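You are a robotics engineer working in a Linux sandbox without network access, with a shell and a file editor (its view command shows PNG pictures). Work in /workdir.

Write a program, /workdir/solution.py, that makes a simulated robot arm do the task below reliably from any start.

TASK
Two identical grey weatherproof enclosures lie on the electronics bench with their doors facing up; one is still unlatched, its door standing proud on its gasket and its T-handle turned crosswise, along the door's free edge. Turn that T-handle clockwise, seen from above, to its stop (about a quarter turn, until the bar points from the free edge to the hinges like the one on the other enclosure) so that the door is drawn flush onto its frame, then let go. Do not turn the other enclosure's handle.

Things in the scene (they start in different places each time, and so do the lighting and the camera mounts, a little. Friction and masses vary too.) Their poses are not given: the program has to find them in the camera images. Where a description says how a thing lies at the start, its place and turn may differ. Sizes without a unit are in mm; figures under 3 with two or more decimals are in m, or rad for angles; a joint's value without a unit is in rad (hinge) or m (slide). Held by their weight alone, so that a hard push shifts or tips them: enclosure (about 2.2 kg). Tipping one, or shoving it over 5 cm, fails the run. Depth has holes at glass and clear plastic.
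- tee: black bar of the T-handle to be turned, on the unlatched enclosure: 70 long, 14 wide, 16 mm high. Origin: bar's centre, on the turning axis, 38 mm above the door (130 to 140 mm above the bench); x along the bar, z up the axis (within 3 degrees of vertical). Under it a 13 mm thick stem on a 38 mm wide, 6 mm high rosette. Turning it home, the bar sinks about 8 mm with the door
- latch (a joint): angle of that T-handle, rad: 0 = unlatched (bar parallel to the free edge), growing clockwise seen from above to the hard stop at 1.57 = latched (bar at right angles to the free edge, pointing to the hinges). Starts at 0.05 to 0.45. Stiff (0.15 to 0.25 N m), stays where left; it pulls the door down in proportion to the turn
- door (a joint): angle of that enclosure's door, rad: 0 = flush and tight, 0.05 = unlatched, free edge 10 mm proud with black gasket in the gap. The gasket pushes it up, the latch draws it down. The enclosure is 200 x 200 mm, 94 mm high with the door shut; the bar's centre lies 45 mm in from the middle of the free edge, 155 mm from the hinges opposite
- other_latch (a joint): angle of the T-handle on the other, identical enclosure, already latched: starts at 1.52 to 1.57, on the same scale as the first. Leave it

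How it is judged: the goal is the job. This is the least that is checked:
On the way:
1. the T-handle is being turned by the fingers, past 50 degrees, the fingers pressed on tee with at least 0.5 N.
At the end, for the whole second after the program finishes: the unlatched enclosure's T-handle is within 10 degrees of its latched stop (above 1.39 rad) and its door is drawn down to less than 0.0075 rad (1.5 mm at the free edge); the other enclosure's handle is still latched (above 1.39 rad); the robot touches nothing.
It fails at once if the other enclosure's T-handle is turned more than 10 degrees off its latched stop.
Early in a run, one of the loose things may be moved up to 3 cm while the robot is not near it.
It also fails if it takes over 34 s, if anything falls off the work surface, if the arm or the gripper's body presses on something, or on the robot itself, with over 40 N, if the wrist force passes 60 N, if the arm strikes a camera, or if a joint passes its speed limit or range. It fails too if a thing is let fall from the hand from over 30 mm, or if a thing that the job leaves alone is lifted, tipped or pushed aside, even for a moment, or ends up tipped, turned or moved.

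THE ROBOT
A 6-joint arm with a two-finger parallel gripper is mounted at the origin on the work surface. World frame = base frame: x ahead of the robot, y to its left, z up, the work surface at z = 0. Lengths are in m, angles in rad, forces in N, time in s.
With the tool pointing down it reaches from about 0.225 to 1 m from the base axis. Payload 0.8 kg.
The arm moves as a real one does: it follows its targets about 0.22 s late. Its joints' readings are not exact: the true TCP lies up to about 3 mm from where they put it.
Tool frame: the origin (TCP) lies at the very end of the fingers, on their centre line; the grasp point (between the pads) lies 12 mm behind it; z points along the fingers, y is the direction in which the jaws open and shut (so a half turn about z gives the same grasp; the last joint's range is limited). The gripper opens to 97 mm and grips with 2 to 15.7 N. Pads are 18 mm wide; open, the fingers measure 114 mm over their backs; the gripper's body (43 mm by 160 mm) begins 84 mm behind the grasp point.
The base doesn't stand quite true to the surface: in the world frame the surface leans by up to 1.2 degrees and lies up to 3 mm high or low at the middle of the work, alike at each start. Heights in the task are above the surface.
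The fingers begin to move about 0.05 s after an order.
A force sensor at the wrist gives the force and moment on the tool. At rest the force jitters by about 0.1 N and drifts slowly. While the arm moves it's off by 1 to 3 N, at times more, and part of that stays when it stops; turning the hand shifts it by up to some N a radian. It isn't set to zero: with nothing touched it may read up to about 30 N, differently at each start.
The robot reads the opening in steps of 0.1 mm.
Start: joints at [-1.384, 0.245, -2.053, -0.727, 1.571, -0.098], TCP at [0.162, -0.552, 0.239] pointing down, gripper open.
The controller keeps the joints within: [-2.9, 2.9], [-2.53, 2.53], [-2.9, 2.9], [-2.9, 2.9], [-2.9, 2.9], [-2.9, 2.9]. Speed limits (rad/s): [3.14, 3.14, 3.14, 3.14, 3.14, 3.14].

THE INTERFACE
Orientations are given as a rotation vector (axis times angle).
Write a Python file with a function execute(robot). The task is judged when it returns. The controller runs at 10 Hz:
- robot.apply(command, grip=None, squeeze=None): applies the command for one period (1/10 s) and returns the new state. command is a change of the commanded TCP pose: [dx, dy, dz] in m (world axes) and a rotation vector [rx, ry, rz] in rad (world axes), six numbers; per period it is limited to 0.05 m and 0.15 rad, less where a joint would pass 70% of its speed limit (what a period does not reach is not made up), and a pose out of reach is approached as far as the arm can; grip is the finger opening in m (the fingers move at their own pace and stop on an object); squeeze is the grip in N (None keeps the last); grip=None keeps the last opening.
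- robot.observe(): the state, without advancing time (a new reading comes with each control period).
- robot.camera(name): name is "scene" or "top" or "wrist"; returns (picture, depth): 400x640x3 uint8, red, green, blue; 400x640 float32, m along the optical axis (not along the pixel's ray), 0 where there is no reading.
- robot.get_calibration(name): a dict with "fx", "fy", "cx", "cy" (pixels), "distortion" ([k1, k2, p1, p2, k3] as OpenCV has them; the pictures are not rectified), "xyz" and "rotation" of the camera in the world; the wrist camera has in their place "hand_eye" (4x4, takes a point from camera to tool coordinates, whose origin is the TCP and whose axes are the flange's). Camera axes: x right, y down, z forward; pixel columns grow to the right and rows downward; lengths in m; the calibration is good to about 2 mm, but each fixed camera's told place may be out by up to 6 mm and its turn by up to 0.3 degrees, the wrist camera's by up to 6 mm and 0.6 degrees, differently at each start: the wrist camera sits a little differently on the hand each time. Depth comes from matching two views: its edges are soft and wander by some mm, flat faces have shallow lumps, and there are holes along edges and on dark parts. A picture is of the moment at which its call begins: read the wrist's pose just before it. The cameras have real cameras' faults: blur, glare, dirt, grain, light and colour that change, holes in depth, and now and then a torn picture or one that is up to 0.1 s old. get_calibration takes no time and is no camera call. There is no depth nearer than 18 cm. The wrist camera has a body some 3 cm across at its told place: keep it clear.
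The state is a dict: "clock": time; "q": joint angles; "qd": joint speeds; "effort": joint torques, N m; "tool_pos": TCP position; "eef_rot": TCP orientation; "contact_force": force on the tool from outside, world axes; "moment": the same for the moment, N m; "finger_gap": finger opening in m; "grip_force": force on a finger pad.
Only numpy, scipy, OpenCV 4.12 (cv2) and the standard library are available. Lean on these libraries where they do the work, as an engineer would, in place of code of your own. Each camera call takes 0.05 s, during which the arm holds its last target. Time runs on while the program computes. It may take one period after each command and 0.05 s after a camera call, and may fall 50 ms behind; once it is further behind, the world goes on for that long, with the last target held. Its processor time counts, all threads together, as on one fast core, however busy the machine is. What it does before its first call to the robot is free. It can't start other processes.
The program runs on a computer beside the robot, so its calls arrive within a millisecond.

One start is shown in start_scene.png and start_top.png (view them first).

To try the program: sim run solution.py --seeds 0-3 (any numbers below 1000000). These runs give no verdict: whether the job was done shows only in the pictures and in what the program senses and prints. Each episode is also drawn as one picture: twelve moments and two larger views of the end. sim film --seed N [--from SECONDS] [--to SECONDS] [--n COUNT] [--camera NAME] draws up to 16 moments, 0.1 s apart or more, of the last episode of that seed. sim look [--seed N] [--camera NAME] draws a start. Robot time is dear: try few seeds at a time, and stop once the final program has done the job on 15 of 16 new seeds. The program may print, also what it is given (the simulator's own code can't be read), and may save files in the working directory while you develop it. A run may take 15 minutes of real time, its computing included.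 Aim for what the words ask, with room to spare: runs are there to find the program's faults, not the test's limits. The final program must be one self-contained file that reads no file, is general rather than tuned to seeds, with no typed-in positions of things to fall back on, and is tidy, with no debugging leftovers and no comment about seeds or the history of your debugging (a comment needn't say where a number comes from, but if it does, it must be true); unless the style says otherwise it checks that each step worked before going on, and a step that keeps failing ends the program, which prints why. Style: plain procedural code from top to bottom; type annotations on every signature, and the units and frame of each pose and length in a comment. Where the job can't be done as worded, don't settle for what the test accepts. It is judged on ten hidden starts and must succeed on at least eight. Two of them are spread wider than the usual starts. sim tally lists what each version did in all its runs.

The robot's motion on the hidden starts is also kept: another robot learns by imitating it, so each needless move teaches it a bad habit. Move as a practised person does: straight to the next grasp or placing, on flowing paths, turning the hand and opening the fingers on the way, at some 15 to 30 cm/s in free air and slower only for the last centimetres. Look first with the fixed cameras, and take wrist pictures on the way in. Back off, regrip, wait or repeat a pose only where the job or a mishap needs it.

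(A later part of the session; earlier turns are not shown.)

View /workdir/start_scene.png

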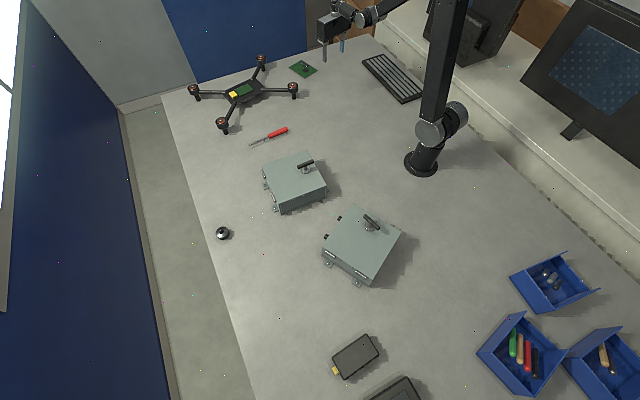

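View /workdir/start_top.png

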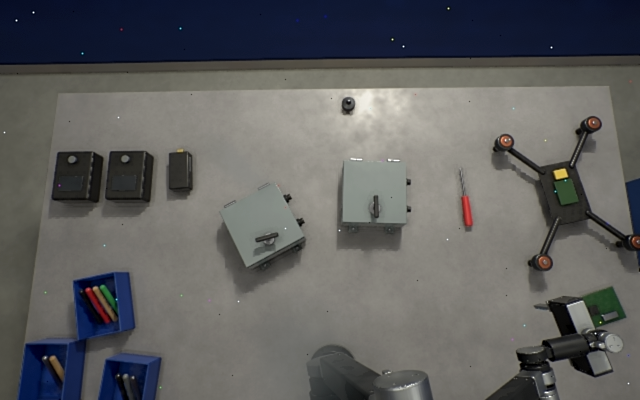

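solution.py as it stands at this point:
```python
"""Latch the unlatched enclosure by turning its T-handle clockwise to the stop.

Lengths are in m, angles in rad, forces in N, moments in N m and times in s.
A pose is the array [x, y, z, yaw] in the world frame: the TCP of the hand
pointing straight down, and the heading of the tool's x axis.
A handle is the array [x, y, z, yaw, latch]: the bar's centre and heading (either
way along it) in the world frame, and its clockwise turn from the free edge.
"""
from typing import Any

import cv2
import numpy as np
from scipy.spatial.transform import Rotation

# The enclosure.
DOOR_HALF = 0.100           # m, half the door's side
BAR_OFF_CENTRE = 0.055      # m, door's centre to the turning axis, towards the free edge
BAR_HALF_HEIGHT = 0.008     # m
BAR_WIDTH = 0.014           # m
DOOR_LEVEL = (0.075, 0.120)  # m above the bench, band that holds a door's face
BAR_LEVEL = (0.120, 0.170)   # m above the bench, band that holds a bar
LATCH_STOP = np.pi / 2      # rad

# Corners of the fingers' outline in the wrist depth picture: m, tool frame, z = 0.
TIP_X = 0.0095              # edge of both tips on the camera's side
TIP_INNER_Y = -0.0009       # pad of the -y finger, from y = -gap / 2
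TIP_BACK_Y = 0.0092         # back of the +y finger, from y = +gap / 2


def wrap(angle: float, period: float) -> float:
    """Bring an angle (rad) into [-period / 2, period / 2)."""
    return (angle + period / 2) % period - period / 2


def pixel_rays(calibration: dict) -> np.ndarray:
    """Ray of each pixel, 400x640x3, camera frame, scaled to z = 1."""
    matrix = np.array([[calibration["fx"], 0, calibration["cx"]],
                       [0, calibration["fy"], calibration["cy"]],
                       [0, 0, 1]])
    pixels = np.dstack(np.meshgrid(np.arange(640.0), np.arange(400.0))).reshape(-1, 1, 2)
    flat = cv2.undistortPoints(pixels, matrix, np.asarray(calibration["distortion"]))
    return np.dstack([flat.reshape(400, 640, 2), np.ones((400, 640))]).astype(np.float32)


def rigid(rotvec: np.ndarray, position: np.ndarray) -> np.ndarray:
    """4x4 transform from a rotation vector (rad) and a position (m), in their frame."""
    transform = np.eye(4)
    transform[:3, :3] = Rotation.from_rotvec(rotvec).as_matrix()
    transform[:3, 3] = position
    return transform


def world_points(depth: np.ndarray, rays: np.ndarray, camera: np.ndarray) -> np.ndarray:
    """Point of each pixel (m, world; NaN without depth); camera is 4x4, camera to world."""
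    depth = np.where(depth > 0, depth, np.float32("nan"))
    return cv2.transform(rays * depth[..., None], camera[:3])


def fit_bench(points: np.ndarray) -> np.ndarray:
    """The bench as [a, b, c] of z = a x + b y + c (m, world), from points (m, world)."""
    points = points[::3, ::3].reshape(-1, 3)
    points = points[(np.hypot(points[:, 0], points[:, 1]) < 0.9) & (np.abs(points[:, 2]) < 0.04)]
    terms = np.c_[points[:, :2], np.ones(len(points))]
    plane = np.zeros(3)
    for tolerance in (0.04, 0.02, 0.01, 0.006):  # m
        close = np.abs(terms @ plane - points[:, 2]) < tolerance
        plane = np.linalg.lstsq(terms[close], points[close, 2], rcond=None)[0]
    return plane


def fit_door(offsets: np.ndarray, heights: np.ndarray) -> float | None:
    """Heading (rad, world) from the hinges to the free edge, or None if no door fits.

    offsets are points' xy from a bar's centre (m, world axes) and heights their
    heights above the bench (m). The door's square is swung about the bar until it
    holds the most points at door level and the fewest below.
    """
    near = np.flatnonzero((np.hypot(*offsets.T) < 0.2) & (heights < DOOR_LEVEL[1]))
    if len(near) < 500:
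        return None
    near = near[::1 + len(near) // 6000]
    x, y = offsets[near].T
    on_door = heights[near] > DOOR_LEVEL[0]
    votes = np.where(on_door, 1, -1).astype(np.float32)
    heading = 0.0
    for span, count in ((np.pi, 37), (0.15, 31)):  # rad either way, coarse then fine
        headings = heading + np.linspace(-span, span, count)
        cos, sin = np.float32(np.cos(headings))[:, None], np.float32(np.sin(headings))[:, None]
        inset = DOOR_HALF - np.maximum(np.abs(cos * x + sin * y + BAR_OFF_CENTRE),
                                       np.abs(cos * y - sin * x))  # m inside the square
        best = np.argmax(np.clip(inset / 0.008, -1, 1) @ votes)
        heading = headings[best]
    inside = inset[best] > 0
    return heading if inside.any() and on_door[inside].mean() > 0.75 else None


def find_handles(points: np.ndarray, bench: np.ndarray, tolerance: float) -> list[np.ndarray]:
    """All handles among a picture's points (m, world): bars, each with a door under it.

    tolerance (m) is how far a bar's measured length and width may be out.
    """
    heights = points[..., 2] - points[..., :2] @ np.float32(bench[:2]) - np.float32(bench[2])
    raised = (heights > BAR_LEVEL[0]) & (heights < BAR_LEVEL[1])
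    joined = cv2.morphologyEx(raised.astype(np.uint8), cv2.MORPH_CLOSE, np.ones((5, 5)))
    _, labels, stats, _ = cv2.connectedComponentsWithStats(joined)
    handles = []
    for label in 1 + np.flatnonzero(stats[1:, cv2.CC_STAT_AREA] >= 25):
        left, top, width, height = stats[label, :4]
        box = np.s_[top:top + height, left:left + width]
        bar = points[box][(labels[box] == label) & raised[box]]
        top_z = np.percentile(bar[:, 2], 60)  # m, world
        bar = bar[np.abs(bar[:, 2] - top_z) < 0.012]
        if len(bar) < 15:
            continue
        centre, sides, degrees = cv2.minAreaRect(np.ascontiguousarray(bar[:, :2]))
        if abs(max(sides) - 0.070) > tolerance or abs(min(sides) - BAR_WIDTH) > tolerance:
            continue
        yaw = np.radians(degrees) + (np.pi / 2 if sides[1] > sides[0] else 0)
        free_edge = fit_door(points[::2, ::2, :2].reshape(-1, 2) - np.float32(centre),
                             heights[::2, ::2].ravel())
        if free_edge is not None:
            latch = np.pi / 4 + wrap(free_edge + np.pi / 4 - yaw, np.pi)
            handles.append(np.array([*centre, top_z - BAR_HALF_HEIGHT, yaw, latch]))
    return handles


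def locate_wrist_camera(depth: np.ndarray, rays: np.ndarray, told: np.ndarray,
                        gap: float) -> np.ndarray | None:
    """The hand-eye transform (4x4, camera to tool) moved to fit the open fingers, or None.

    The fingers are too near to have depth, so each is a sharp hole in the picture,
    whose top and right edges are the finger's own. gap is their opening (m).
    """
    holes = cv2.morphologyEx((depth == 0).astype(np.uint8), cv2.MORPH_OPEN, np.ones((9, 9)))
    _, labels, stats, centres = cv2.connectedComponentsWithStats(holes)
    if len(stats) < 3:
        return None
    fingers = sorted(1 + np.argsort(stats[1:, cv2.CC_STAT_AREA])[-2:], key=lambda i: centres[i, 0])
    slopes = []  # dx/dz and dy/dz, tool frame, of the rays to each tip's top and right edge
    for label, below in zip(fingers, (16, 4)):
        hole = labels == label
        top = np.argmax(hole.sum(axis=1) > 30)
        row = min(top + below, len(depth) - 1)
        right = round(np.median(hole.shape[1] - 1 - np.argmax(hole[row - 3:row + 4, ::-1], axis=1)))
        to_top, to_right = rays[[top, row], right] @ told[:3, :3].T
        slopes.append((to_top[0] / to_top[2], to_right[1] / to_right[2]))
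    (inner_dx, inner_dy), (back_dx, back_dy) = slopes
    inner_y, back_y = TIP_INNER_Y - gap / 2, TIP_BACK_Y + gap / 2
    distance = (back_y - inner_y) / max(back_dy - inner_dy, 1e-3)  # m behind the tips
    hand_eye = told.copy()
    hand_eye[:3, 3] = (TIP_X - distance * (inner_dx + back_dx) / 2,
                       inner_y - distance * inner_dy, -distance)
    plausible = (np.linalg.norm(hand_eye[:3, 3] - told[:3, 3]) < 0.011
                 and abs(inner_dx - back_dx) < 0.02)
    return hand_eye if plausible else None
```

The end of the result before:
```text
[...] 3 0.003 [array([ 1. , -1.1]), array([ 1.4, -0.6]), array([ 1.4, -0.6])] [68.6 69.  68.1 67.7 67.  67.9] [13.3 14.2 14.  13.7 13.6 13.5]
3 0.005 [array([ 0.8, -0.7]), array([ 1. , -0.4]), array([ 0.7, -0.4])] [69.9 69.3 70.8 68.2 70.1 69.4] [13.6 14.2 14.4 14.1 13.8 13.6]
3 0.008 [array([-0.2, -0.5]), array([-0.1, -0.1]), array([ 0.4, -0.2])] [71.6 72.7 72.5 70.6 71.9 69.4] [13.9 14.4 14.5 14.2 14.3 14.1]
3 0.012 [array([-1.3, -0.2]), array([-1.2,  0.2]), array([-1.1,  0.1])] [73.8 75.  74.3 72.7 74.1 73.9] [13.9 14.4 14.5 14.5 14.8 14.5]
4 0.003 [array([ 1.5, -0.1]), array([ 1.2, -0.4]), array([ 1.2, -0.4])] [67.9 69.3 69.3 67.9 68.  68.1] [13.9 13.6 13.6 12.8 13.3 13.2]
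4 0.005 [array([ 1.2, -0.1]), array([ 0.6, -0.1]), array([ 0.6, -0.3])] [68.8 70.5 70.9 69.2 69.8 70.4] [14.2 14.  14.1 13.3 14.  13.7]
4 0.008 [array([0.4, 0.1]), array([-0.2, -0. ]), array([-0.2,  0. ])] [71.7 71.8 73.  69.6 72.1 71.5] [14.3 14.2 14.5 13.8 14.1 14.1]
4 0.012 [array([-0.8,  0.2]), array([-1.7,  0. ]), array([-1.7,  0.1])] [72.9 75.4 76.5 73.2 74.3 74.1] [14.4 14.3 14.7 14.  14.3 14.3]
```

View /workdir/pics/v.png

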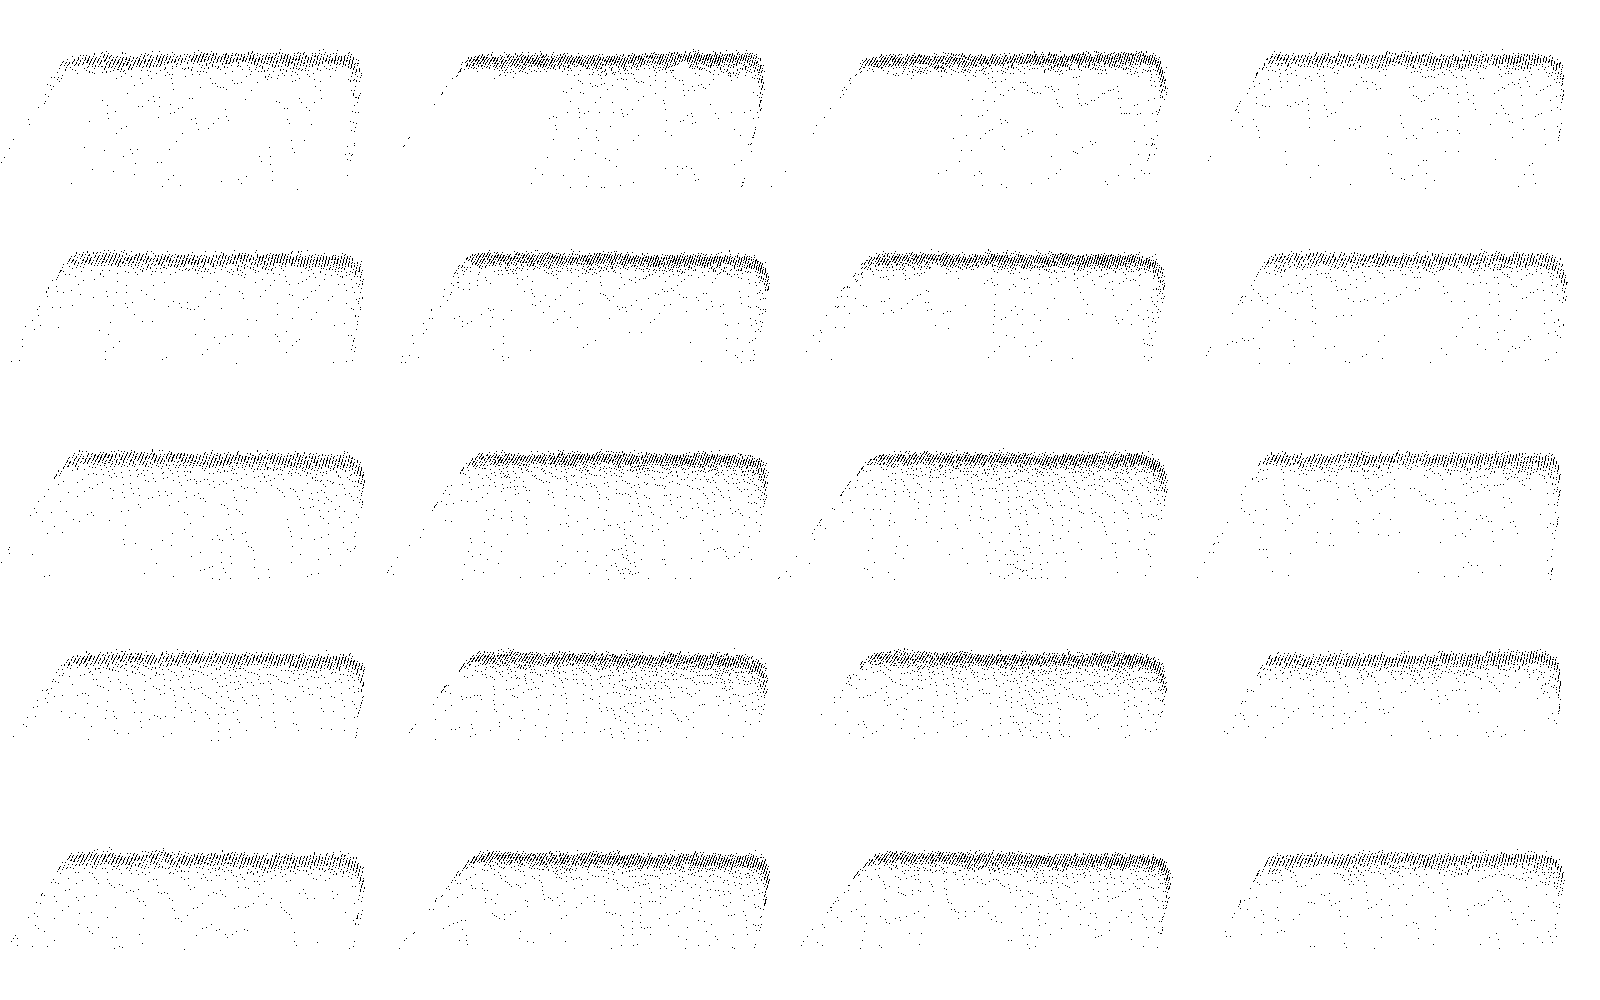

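```bash
cd /workdir; python3 - <<'E'
s=open('solution.py').read()
s=s.replace("""A handle is the array [x, y, z, yaw, latch]: the bar's centre and heading (either
way along it) in the world frame, and its clockwise turn from the free edge.
""","""A handle is the array [x, y, z, yaw, latch]: the bar's centre and heading in the
world frame, and its clockwise turn from the free edge. The door's heading from
the hinges to the free edge is yaw + latch - pi / 2.
""")
s=s.replace("TIP_X = 0.0095 ","TIP_X = 0.0090 ").replace("-0.0009 ","-0.0005 ").replace("0.0092 ","0.0096 ")
s=s.replace("top_z) < 0.012]","top_z) < tolerance]")
s=s.replace("tolerance (m) is how far a bar's measured length and width may be out.","tolerance (m) is how far a bar's measured top, length and width may be out.")
s=s.replace("""            handles.append(np.array([*centre, top_z - BAR_HALF_HEIGHT, yaw, latch]))""","""            handles.append(np.array([*centre, top_z - BAR_HALF_HEIGHT,
                                     free_edge + np.pi / 2 - latch, latch]))""")
s=s.replace("""LATCH_STOP = np.pi / 2      # rad
""","""LATCH_STOP = np.pi / 2      # rad
UNLATCHED_BELOW = 1.0       # rad, tells the two handles apart
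LATCHED_ABOVE = 1.45        # rad, a handle seen beyond this is home
SINK = 0.0078               # m the bar drops over the whole quarter turn
CREEP = 0.0022              # m it moves towards the free edge as the door comes level

# The robot and its motion.
PERIOD = 0.1                # s
OPEN = 0.097                # m between the pads
NARROW = 0.040              # m between the pads for the last of the descent
SQUEEZE = 15.7              # N
WRIST_RANGE = 2.7           # rad either way that the last joint may use
SPEED = 0.28                # m/s in free air
YAW_RATE = 1.3              # rad/s in free air
RAMP = 0.7                  # s to gather or lose that speed
GRASP_DEPTH = 0.013         # m, TCP below the bar's centre
HOVER = 0.115               # m, TCP above the grasp pose
LOWEST_LOOK = 0.055         # m above the grasp pose, for the last wrist picture
DESCENT_TIME = 1.5          # s
BLEND = 0.5                 # s by which the descent overlaps the travel
ATTEMPTS = 3
""")
s+='''

def survey(robot: Any) -> tuple[np.ndarray, np.ndarray]:
    """The unlatched handle and the bench plane (m, rad, world), from a fixed camera."""
    for name in ("top", "scene") * ATTEMPTS:
        calibration = robot.get_calibration(name)
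        points = world_points(robot.camera(name)[1], pixel_rays(calibration),
                              rigid(calibration["rotation"], calibration["xyz"]))
        bench = fit_bench(points)
        unlatched = [handle for handle in find_handles(points, bench, 0.025)
                     if handle[4] < UNLATCHED_BELOW]
        if len(unlatched) == 1:
            return unlatched[0], bench
    raise RuntimeError("the fixed cameras do not show exactly one unlatched handle")


def set_up_wrist_camera(robot: Any) -> tuple[np.ndarray, np.ndarray]:
    """The wrist camera's pixel rays and its hand-eye transform (4x4, m, camera to tool)."""
    calibration = robot.get_calibration("wrist")
    rays, told = pixel_rays(calibration), np.array(calibration["hand_eye"])
    for _ in range(ATTEMPTS):
        hand_eye = locate_wrist_camera(robot.camera("wrist")[1], rays, told,
                                       robot.observe()["finger_gap"])
        if hand_eye is not None:
            return rays, hand_eye
    print("Fingertips not found in the wrist picture: using the told calibration.")
    return rays, told


def look(robot: Any, wrist: tuple[np.ndarray, np.ndarray], bench: np.ndarray,
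         expected: np.ndarray) -> np.ndarray | None:
    """The handle near the expected one (m, rad, world) in a wrist picture, or None."""
    rays, hand_eye = wrist
    state = robot.observe()
    points = world_points(robot.camera("wrist")[1], rays,
                          rigid(state["eef_rot"], state["tool_pos"]) @ hand_eye)
    for handle in find_handles(points, bench, 0.005):
        if np.linalg.norm(handle[:2] - expected[:2]) < 0.06:
            handle[3] = expected[3] + wrap(handle[3] - expected[3], 2 * np.pi)
            return handle
    return None


def read_pose(state: dict) -> np.ndarray:
    """The measured pose (m, rad, world)."""
    x_axis = Rotation.from_rotvec(state["eef_rot"]).apply([1, 0, 0])
    return np.append(state["tool_pos"], np.arctan2(x_axis[1], x_axis[0]))


def step(robot: Any, target: np.ndarray, goal: np.ndarray, grip: float) -> dict:
    """Move the commanded pose, target, in place towards goal (m, rad, world) for a period."""
    change = goal - target
    change /= max(1.0, np.linalg.norm(change[:3]) / 0.049, abs(change[3]) / 0.149)
    target += change
    return robot.apply([*change[:3], 0.0, 0.0, change[3]], grip=grip, squeeze=SQUEEZE)


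def progress(time: float, duration: float, ramp: float) -> float:
    """Share of a move done at a time: steady speed between two cosine ramps (all in s)."""
    ramp = min(ramp, duration / 2)
    if time > duration / 2:
        return 1 - progress(duration - time, duration, ramp)
    rising = np.clip(time, 0, ramp)
    covered = (rising - ramp / np.pi * np.sin(np.pi * rising / ramp)) / 2 + max(time - ramp, 0)
    return covered / (duration - ramp)


def grasp_pose(state: dict, target: np.ndarray, handle: np.ndarray) -> np.ndarray:
    """Pose (m, rad, world) across the bar: the nearest that leaves the wrist room to turn."""
    swing = np.arctan2(handle[1], handle[0]) - np.arctan2(target[1], target[0])  # rad, base joint
    turns = wrap(handle[3] - target[3], np.pi) + np.pi * np.arange(-2, 3)  # rad, world
    last_joint = state["q"][5] + swing - turns
    roomy = (last_joint > -WRIST_RANGE) & (last_joint + LATCH_STOP - handle[4] + 0.3 < WRIST_RANGE)
    return np.array([*handle[:2], handle[2] - GRASP_DEPTH, target[3] + min(turns[roomy], key=abs)])


def approach(robot: Any, target: np.ndarray, handle: np.ndarray,
             wrist: tuple[np.ndarray, np.ndarray], bench: np.ndarray) -> np.ndarray:
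    """Travel and descend in one sweep until the fingers straddle the bar.

    Wrist pictures on the way down steer the hand. Returns the handle as they show
    it (m, rad, world).
    """
    state = robot.observe()
    start = target.copy()
    grasp = grasp_pose(state, target, handle)
    lift = np.array([0, 0, HOVER, 0])
    travel = grasp + lift - start
    travel_time = RAMP + max(np.linalg.norm(travel[:3]) / SPEED, abs(travel[3]) / YAW_RATE)
    middle = (start + travel / 2)[:2]
    bow = np.append(middle * max(0.0, 0.32 / np.linalg.norm(middle) - 1), [0, 0])  # m, round the base
    sightings = []
    seen = handle
    shift = np.zeros(4)  # m, rad, world: the part of the pictures' correction made so far
    time, clock, misses = 0.0, state["clock"], 0
    while time < travel_time - BLEND + DESCENT_TIME:
        height = state["tool_pos"][2] - grasp[2]
        if time > travel_time - 0.3 and (height > LOWEST_LOOK or not sightings):
            sighting = look(robot, wrist, bench, handle)
            if sighting is None:
                misses += 1
            else:
                sightings.append(sighting)
                seen = np.median(sightings[-3:], axis=0)
        if not sightings and misses > 12:
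            raise RuntimeError("the wrist camera does not find the handle")
        now = robot.observe()["clock"] + PERIOD
        if sightings or target[2] - grasp[2] > LOWEST_LOOK + 0.03:
            time += min(now - clock, 1.5 * PERIOD)
        clock = now
        shift += 0.5 * ((seen - handle)[:4] - shift)
        along = progress(time, travel_time, RAMP)
        down = progress(time - travel_time + BLEND, DESCENT_TIME, RAMP)
        goal = start + along * travel + np.sin(np.pi * along) * bow - down * lift + shift
        state = step(robot, target, goal, NARROW if sightings and height < LOWEST_LOOK + 0.01 else OPEN)
    return seen


def close_on_bar(robot: Any, target: np.ndarray) -> bool:
    """Shut the fingers at the commanded pose (m, rad, world); True if they hold the bar."""
    for _ in range(10):
        state = step(robot, target, target, 0.0)
        if state["grip_force"] > SQUEEZE / 2:
            return abs(state["finger_gap"] - BAR_WIDTH) < 0.005
    return False


def turn_to_stop(robot: Any, target: np.ndarray, handle: np.ndarray) -> bool:
    start = target.copy()
    free_edge = handle[3] + handle[4] - np.pi / 2
    screw = np.array([CREEP * np.cos(free_edge), CREEP * np.sin(free_edge), -SINK, 0]) / LATCH_STOP
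    remaining = LATCH_STOP - handle[4]
    turned, rate = 0.0, 0.0
    while turned < remaining + 0.3:
        rate = min(rate + 0.3, 0.9, max(0.3, 3 * (remaining - turned)))
        turned += rate * PERIOD
        goal = start + screw * min(turned, remaining) - [0, 0, 0, turned]
        state = step(robot, target, goal, 0.0)
    for _ in range(3):
        step(robot, target, target, 0.0)
    return True


def let_go(robot: Any, target: np.ndarray) -> None:
    """Open the fingers and rise from the commanded pose (m, rad, world) to the hover height."""
    start = target.copy()
    for time in np.arange(0, 1.25, PERIOD):  # s
        step(robot, target, start + [0, 0, HOVER * progress(time - PERIOD, 1.0, RAMP), 0], OPEN)


def execute(robot: Any) -> None:
    """Find the unlatched handle, turn it home, let go and check it."""
    handle, bench = survey(robot)
    wrist = set_up_wrist_camera(robot)
    target = read_pose(robot.observe())
    handle = approach(robot, target, handle, wrist, bench)
    print(handle, close_on_bar(robot, target))
    turn_to_stop(robot, target, handle)
    let_go(robot, target)
    print(look(robot, wrist, bench, handle))
'''
open('solution.py','w').write(s)
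E
cat > tail.py <<'E'

import pickle as _p, time as _t
_exec=execute; _look=look; _step=step; _L={'steps':[],'looks':[],'cams':[]}
def look(robot,wrist,bench,expected):
    s=robot.observe(); r=_look(robot,wrist,bench,expected); _L['looks'].append((s,None if r is None else r.copy())); _L['wrist']=wrist[1]; _L['bench']=bench; return r
def step(robot,target,goal,grip):
    s=_step(robot,target,goal,grip); _L['steps'].append((s,target.copy(),grip)); return s
class _R:
    def __init__(s,r): s.r=r
    def __getattr__(s,n): return getattr(s.r,n)
    def camera(s,n):
        st=s.r.observe(); o=s.r.camera(n); _L['cams'].append((n,st,o,s.r.get_calibration(n))); return o
def execute(robot):
    try: _exec(_R(robot))
    finally:
        n='%d'%(_t.time_ns()//1000%10**10); print('log',n); _p.dump(_L,open('/workdir/data/r_%s.pkl'%n,'wb'))
E
cat > show.py <<'E'
import pickle,sys,numpy as np
from solution import *
np.set_printoptions(precision=2,suppress=True,linewidth=200,floatmode='fixed',sign=' ')
for n in sys.argv[1:]:
    L=pickle.load(open('data/r_%s.pkl'%n,'rb'));print('==',n)
    for s,h in L['looks']: print('look %.2f'%s['clock'],s['tool_pos']*1e3,None if h is None else (h[:3]*1e3,round(h[3],3),round(h[4],3)))
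    i0=[i for i,x in enumerate(L['steps']) if x[2]==0][0]
    b=L['steps'][i0][0];y0=L['steps'][i0][1][3]
    for s,t,g in L['steps'][i0-8:]:
        p=read_pose(s);R=Rotation.from_rotvec(s['eef_rot']).as_matrix()
        print('%.2f'%s['clock'],'cmd %.3f act %.3f'%(y0-t[3],wrap(y0-p[3],2*np.pi)),'err',(p-t)[:3]*1e3,'F',(s['contact_force']-b['contact_force'])@R,'M',s['moment']-b['moment'],'e6 %.3f gap %.1f gf %.1f q6 %.2f'%(s['effort'][5],s['finger_gap']*1e3,s['grip_force'],s['q'][5]))
E
cat solution.py tail.py > dev.py; sim run dev.py --seeds 4-5 | tee out.txt; python3 show.py $(awk '/ log /{print $2}' out.txt)
```

```text
seed 4: ran (11.1 s, 0.05 s of it while the program computed)
  peaks (forces smoothed over 0.04 s; joint_speed as a share of its limit): {'wrist_N': 8.1, 'joint_speed': 0.29}
  printed:
    [0.5315907  0.20430985 0.13939369 4.15851166 0.28934104] True
    [0.53038508 0.20429683 0.13305555 2.627882   1.59090821]
    log 3016344339
seed 5: ran (9.92 s, 0.07 s of it while the program computed)
  peaks (forces smoothed over 0.04 s; joint_speed as a share of its limit): {'wrist_N': 9.85, 'joint_speed': 0.29}
  printed:
    [ 0.5052501  -0.12829265  0.13522162 -1.75735409  0.47339898] True
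    [ 0.50625068 -0.12829934  0.12989959 -3.08076542  1.57996909]
    log 3015823885
seed 4 drawn, picture: /workdir/pics/film_11_4.png
seed 5 drawn, picture: /workdir/pics/film_11_5.png
2 run
== 3016344339
look 3.65 [ 493.87  183.83  231.33] (array([ 531.47,  204.47,  139.65]), np.float64(4.154), np.float64(0.269))
look 3.80 [ 503.99  202.63  227.66] None
look 3.95 [ 513.03  208.15  222.05] (array([ 532.12,  204.85,  139.36]), np.float64(4.154), np.float64(0.279))
look 4.10 [ 519.68  210.11  212.15] (array([ 532.01,  204.69,  139.36]), np.float64(4.166), np.float64(0.278))
look 4.25 [ 527.45  210.78  198.84] (array([ 531.59,  204.31,  139.50]), np.float64(4.154), np.float64(0.289))
look 4.40 [ 531.22  209.53  179.69] (array([ 531.50,  203.45,  139.39]), np.float64(4.159), np.float64(0.299))
look 9.75 [ 528.58  203.45  228.19] (array([ 530.39,  204.30,  133.06]), np.float64(2.628), np.float64(1.591))
4.10 cmd 0.027 act 0.080 err [-9.45  3.97 27.48] F [-0.69  0.30  1.14] M [-0.02  0.01 -0.01] e6 -0.238 gap 96.5 gf 0.0 q6 -0.65
4.25 cmd 0.015 act 0.040 err [-3.11  5.37 34.89] F [-0.84  0.20  1.00] M [-0.00 -0.02  0.00] e6 -0.232 gap 96.5 gf 0.0 q6 -0.70
4.40 cmd 0.010 act 0.020 err [-0.06  4.48 34.14] F [-0.94  0.06 -0.55] M [-0.01  0.00  0.01] e6 -0.231 gap 96.5 gf 0.0 q6 -0.72
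4.55 cmd 0.005 act 0.009 err [  0.97   4.11  27.33] F [ 0.43 -0.49  1.24] M [-0.01  0.00 -0.00] e6 -0.230 gap 96.5 gf 0.0 q6 -0.73
4.65 cmd 0.002 act 0.005 err [  1.20   3.48  20.45] F [ 0.24  1.24 -0.01] M [-0.01 -0.01  0.01] e6 -0.236 gap 93.4 gf 0.0 q6 -0.74
4.75 cmd 0.001 act 0.003 err [  0.47   2.04  12.17] F [-0.53  1.37 -0.71] M [-0.00 -0.00  0.00] e6 -0.235 gap 80.5 gf 0.0 q6 -0.74
4.85 cmd 0.000 act 0.001 err [ 0.17  0.89  6.26] F [ 0.33  0.33 -1.20] M [ 0.00 -0.00 -0.01] e6 -0.226 gap 66.0 gf 0.0 q6 -0.75
4.95 cmd 0.000 act 0.001 err [ 0.23  0.19  3.29] F [-0.23 -0.43 -0.29] M [-0.01 -0.01 -0.00] e6 -0.238 gap 51.2 gf 0.0 q6 -0.75
5.05 cmd 0.000 act 0.000 err [ 0.33 -0.19  2.09] F [ 0.00  0.00  0.00] M [ 0.00  0.00  0.00] e6 -0.238 gap 38.3 gf 0.0 q6 -0.75
5.15 cmd 0.000 act 0.000 err [ 0.36 -0.38  1.59] F [ 0.05 -0.33 -0.35] M [-0.00 -0.00  0.01] e6 -0.235 gap 24.2 gf 0.0 q6 -0.75
5.25 cmd 0.000 act 0.000 err [ 0.03 -0.17  1.30] F [-1.16 -3.23 -6.05] M [ 0.33  0.77 -0.02] e6 -0.247 gap 14.4 gf 15.7 q6 -0.75
5.35 cmd 0.030 act 0.000 err [ 0.09 -0.18  1.47] F [-1.68 -3.42 -5.65] M [ 0.23  0.86 -0.03] e6 0.022 gap 14.4 gf 15.7 q6 -0.75
5.45 cmd 0.090 act 0.010 err [ 0.16 -0.21  1.77] F [-2.02 -3.79 -5.23] M [ 0.15  0.92  0.14] e6 0.382 gap 14.4 gf 15.7 q6 -0.74
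5.55 cmd 0.180 act 0.045 err [ 0.21 -0.26  2.10] F [-0.89 -2.87 -2.50] M [ 0.22  0.73  0.18] e6 0.437 gap 14.4 gf 15.7 q6 -0.71
5.65 cmd 0.270 act 0.103 err [ 0.28 -0.27  2.21] F [-0.94 -3.71 -5.41] M [ 0.22  0.90  0.18] e6 0.448 gap 14.2 gf 15.7 q6 -0.65
5.75 cmd 0.360 act 0.178 err [ 0.31 -0.30  2.30] F [-1.33 -3.14 -6.12] M [ 0.28  0.93  0.19] e6 0.464 gap 14.2 gf 15.7 q6 -0.57
5.85 cmd 0.450 act 0.262 err [ 0.32 -0.33  2.33] F [-3.18 -4.59 -5.13] M [ 0.34  0.96  0.19] e6 0.465 gap 14.2 gf 15.7 q6 -0.49
5.95 cmd 0.540 act 0.349 err [ 0.28 -0.39  2.34] F [-3.73 -4.09 -5.50] M [ 0.34  1.06  0.19] e6 0.469 gap 14.2 gf 15.8 q6 -0.40
6.05 cmd 0.630 act 0.438 err [ 0.26 -0.42  2.35] F [-3.01 -3.87 -5.54] M [ 0.35  1.07  0.20] e6 0.468 gap 14.1 gf 15.8 q6 -0.31
6.15 cmd 0.720 act 0.528 err [ 0.23 -0.46  2.35] F [-3.93 -3.70 -5.20] M [ 0.36  1.05  0.20] e6 0.471 gap 14.1 gf 15.8 q6 -0.22
6.25 cmd 0.810 act 0.618 err [ 0.35 -0.52  2.35] F [-4.70 -3.15 -5.63] M [ 0.30  0.97  0.21] e6 0.481 gap 14.1 gf 15.8 q6 -0.13
6.35 cmd 0.900 act 0.708 err [ 0.39 -0.56  2.35] F [-5.99 -2.78 -5.33] M [ 0.33  0.96  0.23] e6 0.472 gap 14.1 gf 15.8 q6 -0.04
6.45 cmd 0.990 act 0.798 err [ 0.43 -0.60  2.35] F [-4.94 -1.81 -4.54] M [ 0.37  0.93  0.23] e6 0.475 gap 14.1 gf 15.8 q6 0.05
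6.55 cmd 1.077 act 0.888 err [ 0.47 -0.65  2.32] F [-3.61 -2.02 -5.25] M [ 0.40  0.89  0.23] e6 0.479 gap 14.1 gf 15.8 q6 0.14
6.65 cmd 1.139 act 0.975 err [ 0.43 -0.65  2.17] F [-5.23 -1.41 -5.29] M [ 0.41  0.93  0.26] e6 0.484 gap 14.0 gf 15.8 q6 0.23
6.75 cmd 1.181 act 1.052 err [ 0.38 -0.63  1.99] F [-6.48 -1.55 -5.51] M [ 0.44  0.95  0.24] e6 0.468 gap 14.0 gf 15.8 q6 0.30
6.85 cmd 1.211 act 1.114 err [ 0.33 -0.62  1.82] F [-5.99 -1.43 -5.13] M [ 0.47  0.96  0.26] e6 0.446 gap 14.0 gf 15.7 q6 0.36
6.95 cmd 1.241 act 1.161 err [ 0.30 -0.62  1.73] F [-5.41 -1.57 -6.02] M [ 0.49  0.96  0.25] e6 0.438 gap 14.0 gf 15.7 q6 0.41
7.05 cmd 1.271 act 1.199 err [ 0.28 -0.63  1.70] F [-6.11 -0.79 -5.62] M [ 0.49  0.98  0.24] e6 0.451 gap 14.0 gf 15.7 q6 0.45
7.15 cmd 1.301 act 1.232 err [ 0.26 -0.62  1.57] F [-5.87 -0.04 -4.96] M [ 0.55  0.95  0.25] e6 0.432 gap 14.0 gf 15.7 q6 0.48
7.25 cmd 1.331 act 1.264 err [ 0.21 -0.61  1.41] F [-6.21 -0.61 -4.48] M [ 0.58  0.91  0.25] e6 0.446 gap 14.0 gf 15.7 q6 0.51
7.35 cmd 1.361 act 1.294 err [ 0.15 -0.60  1.27] F [-5.42 -0.41 -4.13] M [ 0.59  0.84  0.26] e6 0.447 gap 14.0 gf 15.7 q6 0.54
7.45 cmd 1.391 act 1.325 err [ 0.10 -0.59  1.13] F [-5.95 -0.78 -3.25] M [ 0.64  0.76  0.27] e6 0.447 gap 14.0 gf 15.7 q6 0.58
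7.55 cmd 1.421 act 1.353 err [ 0.19 -0.71  1.08] F [-3.19 -0.13 -2.23] M [ 0.44  0.37  0.44] e6 0.631 gap 14.2 gf 16.1 q6 0.60
7.65 cmd 1.451 act 1.383 err [ 0.35 -0.75  1.06] F [-2.18 -0.66 -1.67] M [ 0.32  0.14  0.51] e6 0.678 gap 14.5 gf 16.4 q6 0.63
7.75 cmd 1.481 act 1.413 err [ 0.41 -0.76  1.05] F [-0.89  0.12 -1.06] M [ 0.31 -0.01  0.50] e6 0.689 gap 14.6 gf 16.6 q6 0.66
7.85 cmd 1.511 act 1.445 err [ 0.44 -0.75  1.06] F [-0.91 -0.01 -1.70] M [ 0.32 -0.01  0.52] e6 0.695 gap 14.6 gf 16.6 q6 0.69
7.95 cmd 1.541 act 1.476 err [ 0.44 -0.82  1.05] F [-2.09 -0.68 -1.54] M [ 0.30  0.03  0.47] e6 0.636 gap 14.5 gf 16.3 q6 0.73
8.05 cmd 1.571 act 1.507 err [ 0.49 -0.94  1.05] F [-0.83  0.32 -1.99] M [ 0.29  0.02  0.50] e6 0.662 gap 14.5 gf 16.4 q6 0.76
8.15 cmd 1.601 act 1.538 err [ 0.50 -0.97  1.04] F [-0.84  1.04 -2.19] M [ 0.30  0.00  0.53] e6 0.696 gap 14.6 gf 16.6 q6 0.79
8.25 cmd 1.601 act 1.567 err [ 0.52 -1.07  1.03] F [-1.08 -0.02 -2.60] M [ 0.30  0.01  0.50] e6 0.643 gap 14.5 gf 16.4 q6 0.82
8.35 cmd 1.601 act 1.586 err [ 0.56 -1.19  1.03] F [-1.56  0.41 -2.48] M [ 0.26  0.03  0.45] e6 0.588 gap 14.5 gf 16.2 q6 0.84
8.45 cmd 1.601 act 1.595 err [ 0.57 -1.20  1.02] F [-1.61  0.65 -2.84] M [ 0.25  0.05  0.49] e6 0.636 gap 14.5 gf 16.4 q6 0.85
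8.55 cmd 1.601 act 1.603 err [ 0.60 -1.81  0.83] F [-0.71  3.17 -0.10] M [-0.13 -0.01  0.11] e6 0.233 gap 17.8 gf 0.0 q6 0.85
8.65 cmd 1.601 act 1.604 err [ 0.53 -1.79  0.58] F [-0.78  2.52 -0.29] M [-0.08  0.02  0.10] e6 0.224 gap 30.6 gf 0.0 q6 0.85
8.75 cmd 1.601 act 1.604 err [ 0.52 -1.78 -0.18] F [-1.01  2.35 -0.22] M [-0.07  0.03  0.11] e6 0.231 gap 45.1 gf 0.0 q6 0.85
8.85 cmd 1.601 act 1.604 err [ 0.46 -1.81 -5.07] F [-1.14  2.21 -0.54] M [-0.08  0.01  0.11] e6 0.210 gap 59.9 gf 0.0 q6 0.85
8.95 cmd 1.601 act 1.604 err [ -1.07  -2.20 -17.57] F [-0.63  1.61  0.02] M [-0.07  0.01  0.11] e6 0.175 gap 74.7 gf 0.0 q6 0.85
9.05 cmd 1.601 act 1.604 err [ -3.53  -2.70 -32.30] F [-1.83  2.67 -0.56] M [-0.07 -0.00  0.11] e6 0.141 gap 89.5 gf 0.0 q6 0.85
9.15 cmd 1.601 act 1.604 err [ -4.10  -2.80 -42.54] F [-0.38  2.66 -1.56] M [-0.07  0.01  0.11] e6 0.125 gap 95.8 gf 0.0 q6 0.85
9.25 cmd 1.601 act 1.604 err [ -3.20  -2.55 -47.32] F [ 0.56  2.70  0.67] M [-0.07  0.01  0.10] e6 0.123 gap 96.5 gf 0.0 q6 0.85
9.35 cmd 1.601 act 1.604 err [ -2.58  -2.39 -45.49] F [-0.99  2.18 -1.88] M [-0.07  0.01  0.10] e6 0.128 gap 96.5 gf 0.0 q6 0.85
9.45 cmd 1.601 act 1.604 err [ -2.04  -2.23 -36.97] F [-1.01  1.88 -0.47] M [-0.07  0.01  0.12] e6 0.122 gap 96.5 gf 0.0 q6 0.85
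9.55 cmd 1.601 act 1.604 err [ -1.73  -2.15 -24.96] F [-0.41  1.88 -2.14] M [-0.09  0.02  0.10] e6 0.139 gap 96.5 gf 0.0 q6 0.85
9.65 cmd 1.601 act 1.604 err [ -1.69  -2.02 -14.03] F [-0.65  3.21 -1.13] M [-0.08  0.01  0.10] e6 0.111 gap 96.5 gf 0.0 q6 0.85
9.75 cmd 1.601 act 1.603 err [-1.27 -1.35 -6.82] F [-0.94  2.48 -1.33] M [-0.07  0.01  0.10] e6 0.065 gap 96.5 gf 0.0 q6 0.85
== 3015823885
look 2.67 [ 480.63 -156.51  225.67] (array([ 505.48, -128.01,  135.55]), np.float64(-1.735), np.float64(0.419))
look 2.82 [ 492.43 -141.34  222.35] (array([ 505.66, -128.82,  135.42]), np.float64(-1.753), np.float64(0.462))
look 2.97 [ 498.66 -133.45  218.24] (array([ 505.82, -127.57,  135.39]), np.float64(-1.754), np.float64(0.463))
look 3.12 [ 504.89 -131.44  209.53] (array([ 505.25, -128.10,  135.28]), np.float64(-1.765), np.float64(0.473))
look 3.27 [ 508.68 -131.22  194.41] (array([ 505.30, -128.29,  135.22]), np.float64(-1.745), np.float64(0.464))
look 3.42 [ 508.88 -130.65  174.82] (array([ 505.25, -128.90,  135.22]), np.float64(-1.757), np.float64(0.476))
look 8.57 [ 502.10 -128.33  224.55] (array([ 506.25, -128.30,  129.90]), np.float64(-3.081), np.float64(1.58))
3.12 cmd -0.001 act 0.019 err [-0.59 -2.94 29.40] F [-0.86 -0.67  0.19] M [ 0.00  0.02  0.01] e6 -0.234 gap 96.5 gf 0.0 q6 -1.73
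3.27 cmd -0.002 act 0.005 err [ 3.11 -2.92 34.83] F [ 0.01 -1.11 -1.47] M [ 0.00  0.01 -0.01] e6 -0.228 gap 96.5 gf 0.0 q6 -1.74
3.42 cmd -0.003 act 0.000 err [ 3.45 -2.45 33.57] F [-0.87 -1.86  0.53] M [ 0.00  0.01 -0.01] e6 -0.236 gap 96.5 gf 0.0 q6 -1.74
3.57 cmd -0.001 act -0.001 err [ 3.49 -2.16 26.94] F [-0.38  0.32  0.54] M [ 0.01  0.01 -0.00] e6 -0.223 gap 96.5 gf 0.0 q6 -1.74
3.67 cmd -0.001 act -0.001 err [ 3.56 -2.12 20.53] F [ 0.56 -0.54  1.55] M [-0.00 -0.00  0.00] e6 -0.201 gap 93.4 gf 0.0 q6 -1.74
3.77 cmd -0.000 act -0.001 err [ 2.72 -1.79 12.94] F [-0.74  0.57  0.62] M [-0.01  0.00  0.00] e6 -0.112 gap 80.5 gf 0.0 q6 -1.74
3.87 cmd -0.000 act -0.001 err [ 1.50 -1.31  6.82] F [-0.10  0.46  1.46] M [ 0.00  0.00 -0.00] e6 -0.026 gap 66.0 gf 0.0 q6 -1.74
3.97 cmd 0.000 act -0.001 err [ 0.89 -1.08  3.58] F [ 0.03 -0.01  0.27] M [-0.01  0.01  0.01] e6 0.086 gap 51.2 gf 0.0 q6 -1.74
4.07 cmd 0.000 act -0.001 err [ 0.63 -0.98  2.25] F [ 0.00  0.00  0.00] M [ 0.00  0.00  0.00] e6 0.186 gap 38.3 gf 0.0 q6 -1.74
4.17 cmd 0.000 act -0.001 err [ 0.49 -0.85  1.67] F [-0.13 -0.21  0.20] M [-0.01  0.00 -0.01] e6 0.222 gap 24.2 gf 0.0 q6 -1.74
4.27 cmd 0.000 act -0.001 err [ 0.16 -0.62  1.37] F [-0.91  0.14 -3.25] M [-0.13  0.18  0.06] e6 0.266 gap 14.2 gf 15.7 q6 -1.74
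4.37 cmd 0.030 act 0.000 err [ 0.24 -0.62  1.54] F [-0.85 -0.35 -2.80] M [-0.08  0.39  0.09] e6 0.328 gap 14.2 gf 15.7 q6 -1.74
4.47 cmd 0.090 act 0.014 err [ 0.30 -0.61  1.78] F [-0.23 -1.51 -3.64] M [-0.09  0.46  0.15] e6 0.399 gap 14.2 gf 15.8 q6 -1.73
4.57 cmd 0.180 act 0.049 err [ 0.41 -0.59  2.02] F [-0.78 -3.21 -6.46] M [-0.05  0.82  0.15] e6 0.402 gap 14.2 gf 15.8 q6 -1.69
4.67 cmd 0.270 act 0.107 err [ 0.47 -0.58  2.17] F [-1.34 -4.29 -6.18] M [-0.07  1.09  0.18] e6 0.425 gap 14.2 gf 15.8 q6 -1.64
4.77 cmd 0.360 act 0.182 err [ 0.48 -0.56  2.25] F [-3.14 -5.86 -6.84] M [-0.21  1.13  0.19] e6 0.441 gap 14.1 gf 15.8 q6 -1.56
4.87 cmd 0.450 act 0.265 err [ 0.49 -0.57  2.28] F [-3.29 -6.12 -6.88] M [-0.24  1.11  0.19] e6 0.447 gap 14.1 gf 15.8 q6 -1.48
4.97 cmd 0.540 act 0.352 err [ 0.49 -0.58  2.31] F [-3.94 -5.79 -5.97] M [-0.28  1.13  0.18] e6 0.452 gap 14.1 gf 15.8 q6 -1.39
5.07 cmd 0.630 act 0.441 err [ 0.49 -0.58  2.33] F [-3.83 -4.95 -6.84] M [-0.35  1.14  0.19] e6 0.463 gap 14.1 gf 15.8 q6 -1.30
5.17 cmd 0.720 act 0.530 err [ 0.48 -0.59  2.33] F [-4.75 -2.86 -7.59] M [-0.41  1.15  0.18] e6 0.467 gap 14.1 gf 15.8 q6 -1.21
5.27 cmd 0.810 act 0.620 err [ 0.48 -0.60  2.35] F [-5.89 -3.34 -6.91] M [-0.46  1.18  0.17] e6 0.464 gap 14.0 gf 15.8 q6 -1.12
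5.37 cmd 0.896 act 0.710 err [ 0.47 -0.61  2.34] F [-6.28 -3.17 -6.44] M [-0.53  1.20  0.15] e6 0.467 gap 14.0 gf 15.8 q6 -1.03
5.47 cmd 0.957 act 0.796 err [ 0.43 -0.63  2.22] F [-6.25 -2.85 -6.01] M [-0.59  1.22  0.12] e6 0.463 gap 14.0 gf 15.8 q6 -0.95
5.57 cmd 0.999 act 0.872 err [ 0.50 -0.54  2.05] F [-5.23 -1.19 -5.80] M [-0.41  1.02  0.10] e6 0.454 gap 14.0 gf 15.8 q6 -0.87
5.67 cmd 1.029 act 0.933 err [ 0.45 -0.54  1.89] F [-6.81 -1.09 -6.30] M [-0.49  1.12  0.06] e6 0.428 gap 14.0 gf 15.8 q6 -0.81
5.77 cmd 1.059 act 0.980 err [ 0.43 -0.55  1.80] F [-6.79 -1.16 -7.15] M [-0.57  1.15  0.05] e6 0.430 gap 14.0 gf 15.8 q6 -0.76
5.87 cmd 1.089 act 1.018 err [ 0.42 -0.54  1.78] F [-7.57  0.01 -7.31] M [-0.63  1.18  0.03] e6 0.431 gap 14.0 gf 15.8 q6 -0.72
5.97 cmd 1.119 act 1.051 err [ 0.49 -0.45  1.68] F [-6.31 -0.38 -5.75] M [-0.49  0.91  0.01] e6 0.426 gap 14.0 gf 15.8 q6 -0.69
6.07 cmd 1.149 act 1.082 err [ 0.46 -0.46  1.52] F [-6.06 -0.19 -5.98] M [-0.47  1.02  0.00] e6 0.434 gap 14.0 gf 15.8 q6 -0.66
6.17 cmd 1.179 act 1.113 err [ 0.41 -0.47  1.39] F [-5.90 -0.20 -5.18] M [-0.54  1.01  0.01] e6 0.428 gap 14.0 gf 15.8 q6 -0.63
6.27 cmd 1.209 act 1.142 err [ 0.48 -0.37  1.33] F [-4.44 -1.29 -3.82] M [-0.34  0.79  0.11] e6 0.570 gap 14.1 gf 15.9 q6 -0.60
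6.37 cmd 1.239 act 1.171 err [ 0.54 -0.25  1.29] F [-3.92 -2.03 -4.33] M [-0.07  0.78  0.24] e6 0.710 gap 14.4 gf 16.5 q6 -0.57
6.47 cmd 1.269 act 1.200 err [ 0.70  0.05  1.29] F [-2.82 -1.94 -3.70] M [ 0.09  0.59  0.24] e6 0.727 gap 14.7 gf 16.9 q6 -0.54
6.57 cmd 1.299 act 1.230 err [ 0.83  0.35  1.29] F [-1.65 -2.63 -3.50] M [ 0.23  0.38  0.29] e6 0.807 gap 15.0 gf 17.4 q6 -0.51
6.67 cmd 1.329 act 1.261 err [ 0.89  0.54  1.28] F [-0.69 -3.88 -3.78] M [ 0.35  0.31  0.28] e6 0.791 gap 15.1 gf 17.7 q6 -0.48
6.77 cmd 1.359 act 1.292 err [ 0.91  0.60  1.28] F [-2.24 -3.30 -2.91] M [ 0.38  0.27  0.22] e6 0.760 gap 15.1 gf 17.4 q6 -0.45
6.87 cmd 1.389 act 1.323 err [ 0.91  0.57  1.28] F [-1.21 -4.10 -2.18] M [ 0.30  0.26  0.14] e6 0.671 gap 15.0 gf 16.8 q6 -0.42
6.97 cmd 1.419 act 1.353 err [ 0.92  0.58  1.28] F [-1.50 -3.63 -2.48] M [ 0.35  0.25  0.16] e6 0.727 gap 15.0 gf 17.1 q6 -0.39
7.07 cmd 1.419 act 1.382 err [ 0.93  0.60  1.29] F [-1.76 -3.57 -3.12] M [ 0.38  0.27  0.20] e6 0.770 gap 15.1 gf 17.4 q6 -0.36
7.17 cmd 1.419 act 1.401 err [ 0.92  0.57  1.28] F [-2.15 -3.49 -3.21] M [ 0.29  0.24  0.08] e6 0.651 gap 14.9 gf 16.7 q6 -0.34
7.27 cmd 1.419 act 1.410 err [ 0.99  0.53  1.22] F [-3.61 -3.58 -7.46] M [ 0.43  0.69  0.09] e6 0.655 gap 14.9 gf 16.7 q6 -0.33
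7.37 cmd 1.419 act 1.418 err [ 0.49  0.44  0.78] F [-1.38 -1.16  0.15] M [-0.04  0.13 -0.33] e6 0.229 gap 18.1 gf 0.0 q6 -0.32
7.47 cmd 1.419 act 1.418 err [-0.16  0.68 -0.04] F [-1.29 -1.11  0.48] M [-0.02  0.11 -0.32] e6 0.237 gap 31.0 gf 0.0 q6 -0.32
7.57 cmd 1.419 act 1.418 err [-0.16  0.68 -0.81] F [-1.42 -1.16  0.31] M [-0.03  0.10 -0.33] e6 0.199 gap 45.5 gf 0.0 q6 -0.32
7.67 cmd 1.419 act 1.418 err [-0.16  0.68 -5.66] F [-1.52 -1.43  0.46] M [-0.03  0.10 -0.32] e6 0.160 gap 60.4 gf 0.0 q6 -0.32
7.77 cmd 1.419 act 1.418 err [ -1.59   1.21 -17.86] F [-0.95 -1.58  0.88] M [-0.02  0.09 -0.33] e6 0.089 gap 75.1 gf 0.0 q6 -0.32
7.87 cmd 1.419 act 1.419 err [ -4.09   1.68 -31.88] F [-1.45 -0.62  1.29] M [-0.02  0.11 -0.32] e6 0.024 gap 90.0 gf 0.0 q6 -0.32
7.97 cmd 1.419 act 1.420 err [ -4.40   1.51 -42.10] F [-0.35 -1.89  0.65] M [-0.03  0.09 -0.33] e6 0.016 gap 95.8 gf 0.0 q6 -0.32
8.07 cmd 1.419 act 1.420 err [ -3.70   1.17 -47.34] F [ 0.01 -1.02  0.75] M [-0.02  0.09 -0.31] e6 0.029 gap 96.5 gf 0.0 q6 -0.32
8.17 cmd 1.419 act 1.420 err [ -3.07   0.92 -45.61] F [-1.45 -0.70  0.19] M [-0.03  0.10 -0.31] e6 0.018 gap 96.5 gf 0.0 q6 -0.32
8.27 cmd 1.419 act 1.420 err [ -2.50   0.71 -37.11] F [-0.36 -2.50  1.14] M [-0.03  0.11 -0.32] e6 0.025 gap 96.5 gf 0.0 q6 -0.32
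8.37 cmd 1.419 act 1.420 err [ -2.19   0.59 -25.12] F [-0.50 -1.26  0.18] M [-0.03  0.09 -0.32] e6 0.026 gap 96.5 gf 0.0 q6 -0.32
8.47 cmd 1.419 act 1.420 err [ -2.16   0.58 -14.26] F [-0.63 -1.48  0.07] M [-0.03  0.10 -0.33] e6 0.004 gap 96.5 gf 0.0 q6 -0.32
8.57 cmd 1.419 act 1.420 err [-1.68  0.40 -7.21] F [-0.46 -2.31  0.56] M [-0.03  0.10 -0.33] e6 -0.080 gap 96.5 gf 0.0 q6 -0.32
```

View /workdir/pics/film_11_4.png

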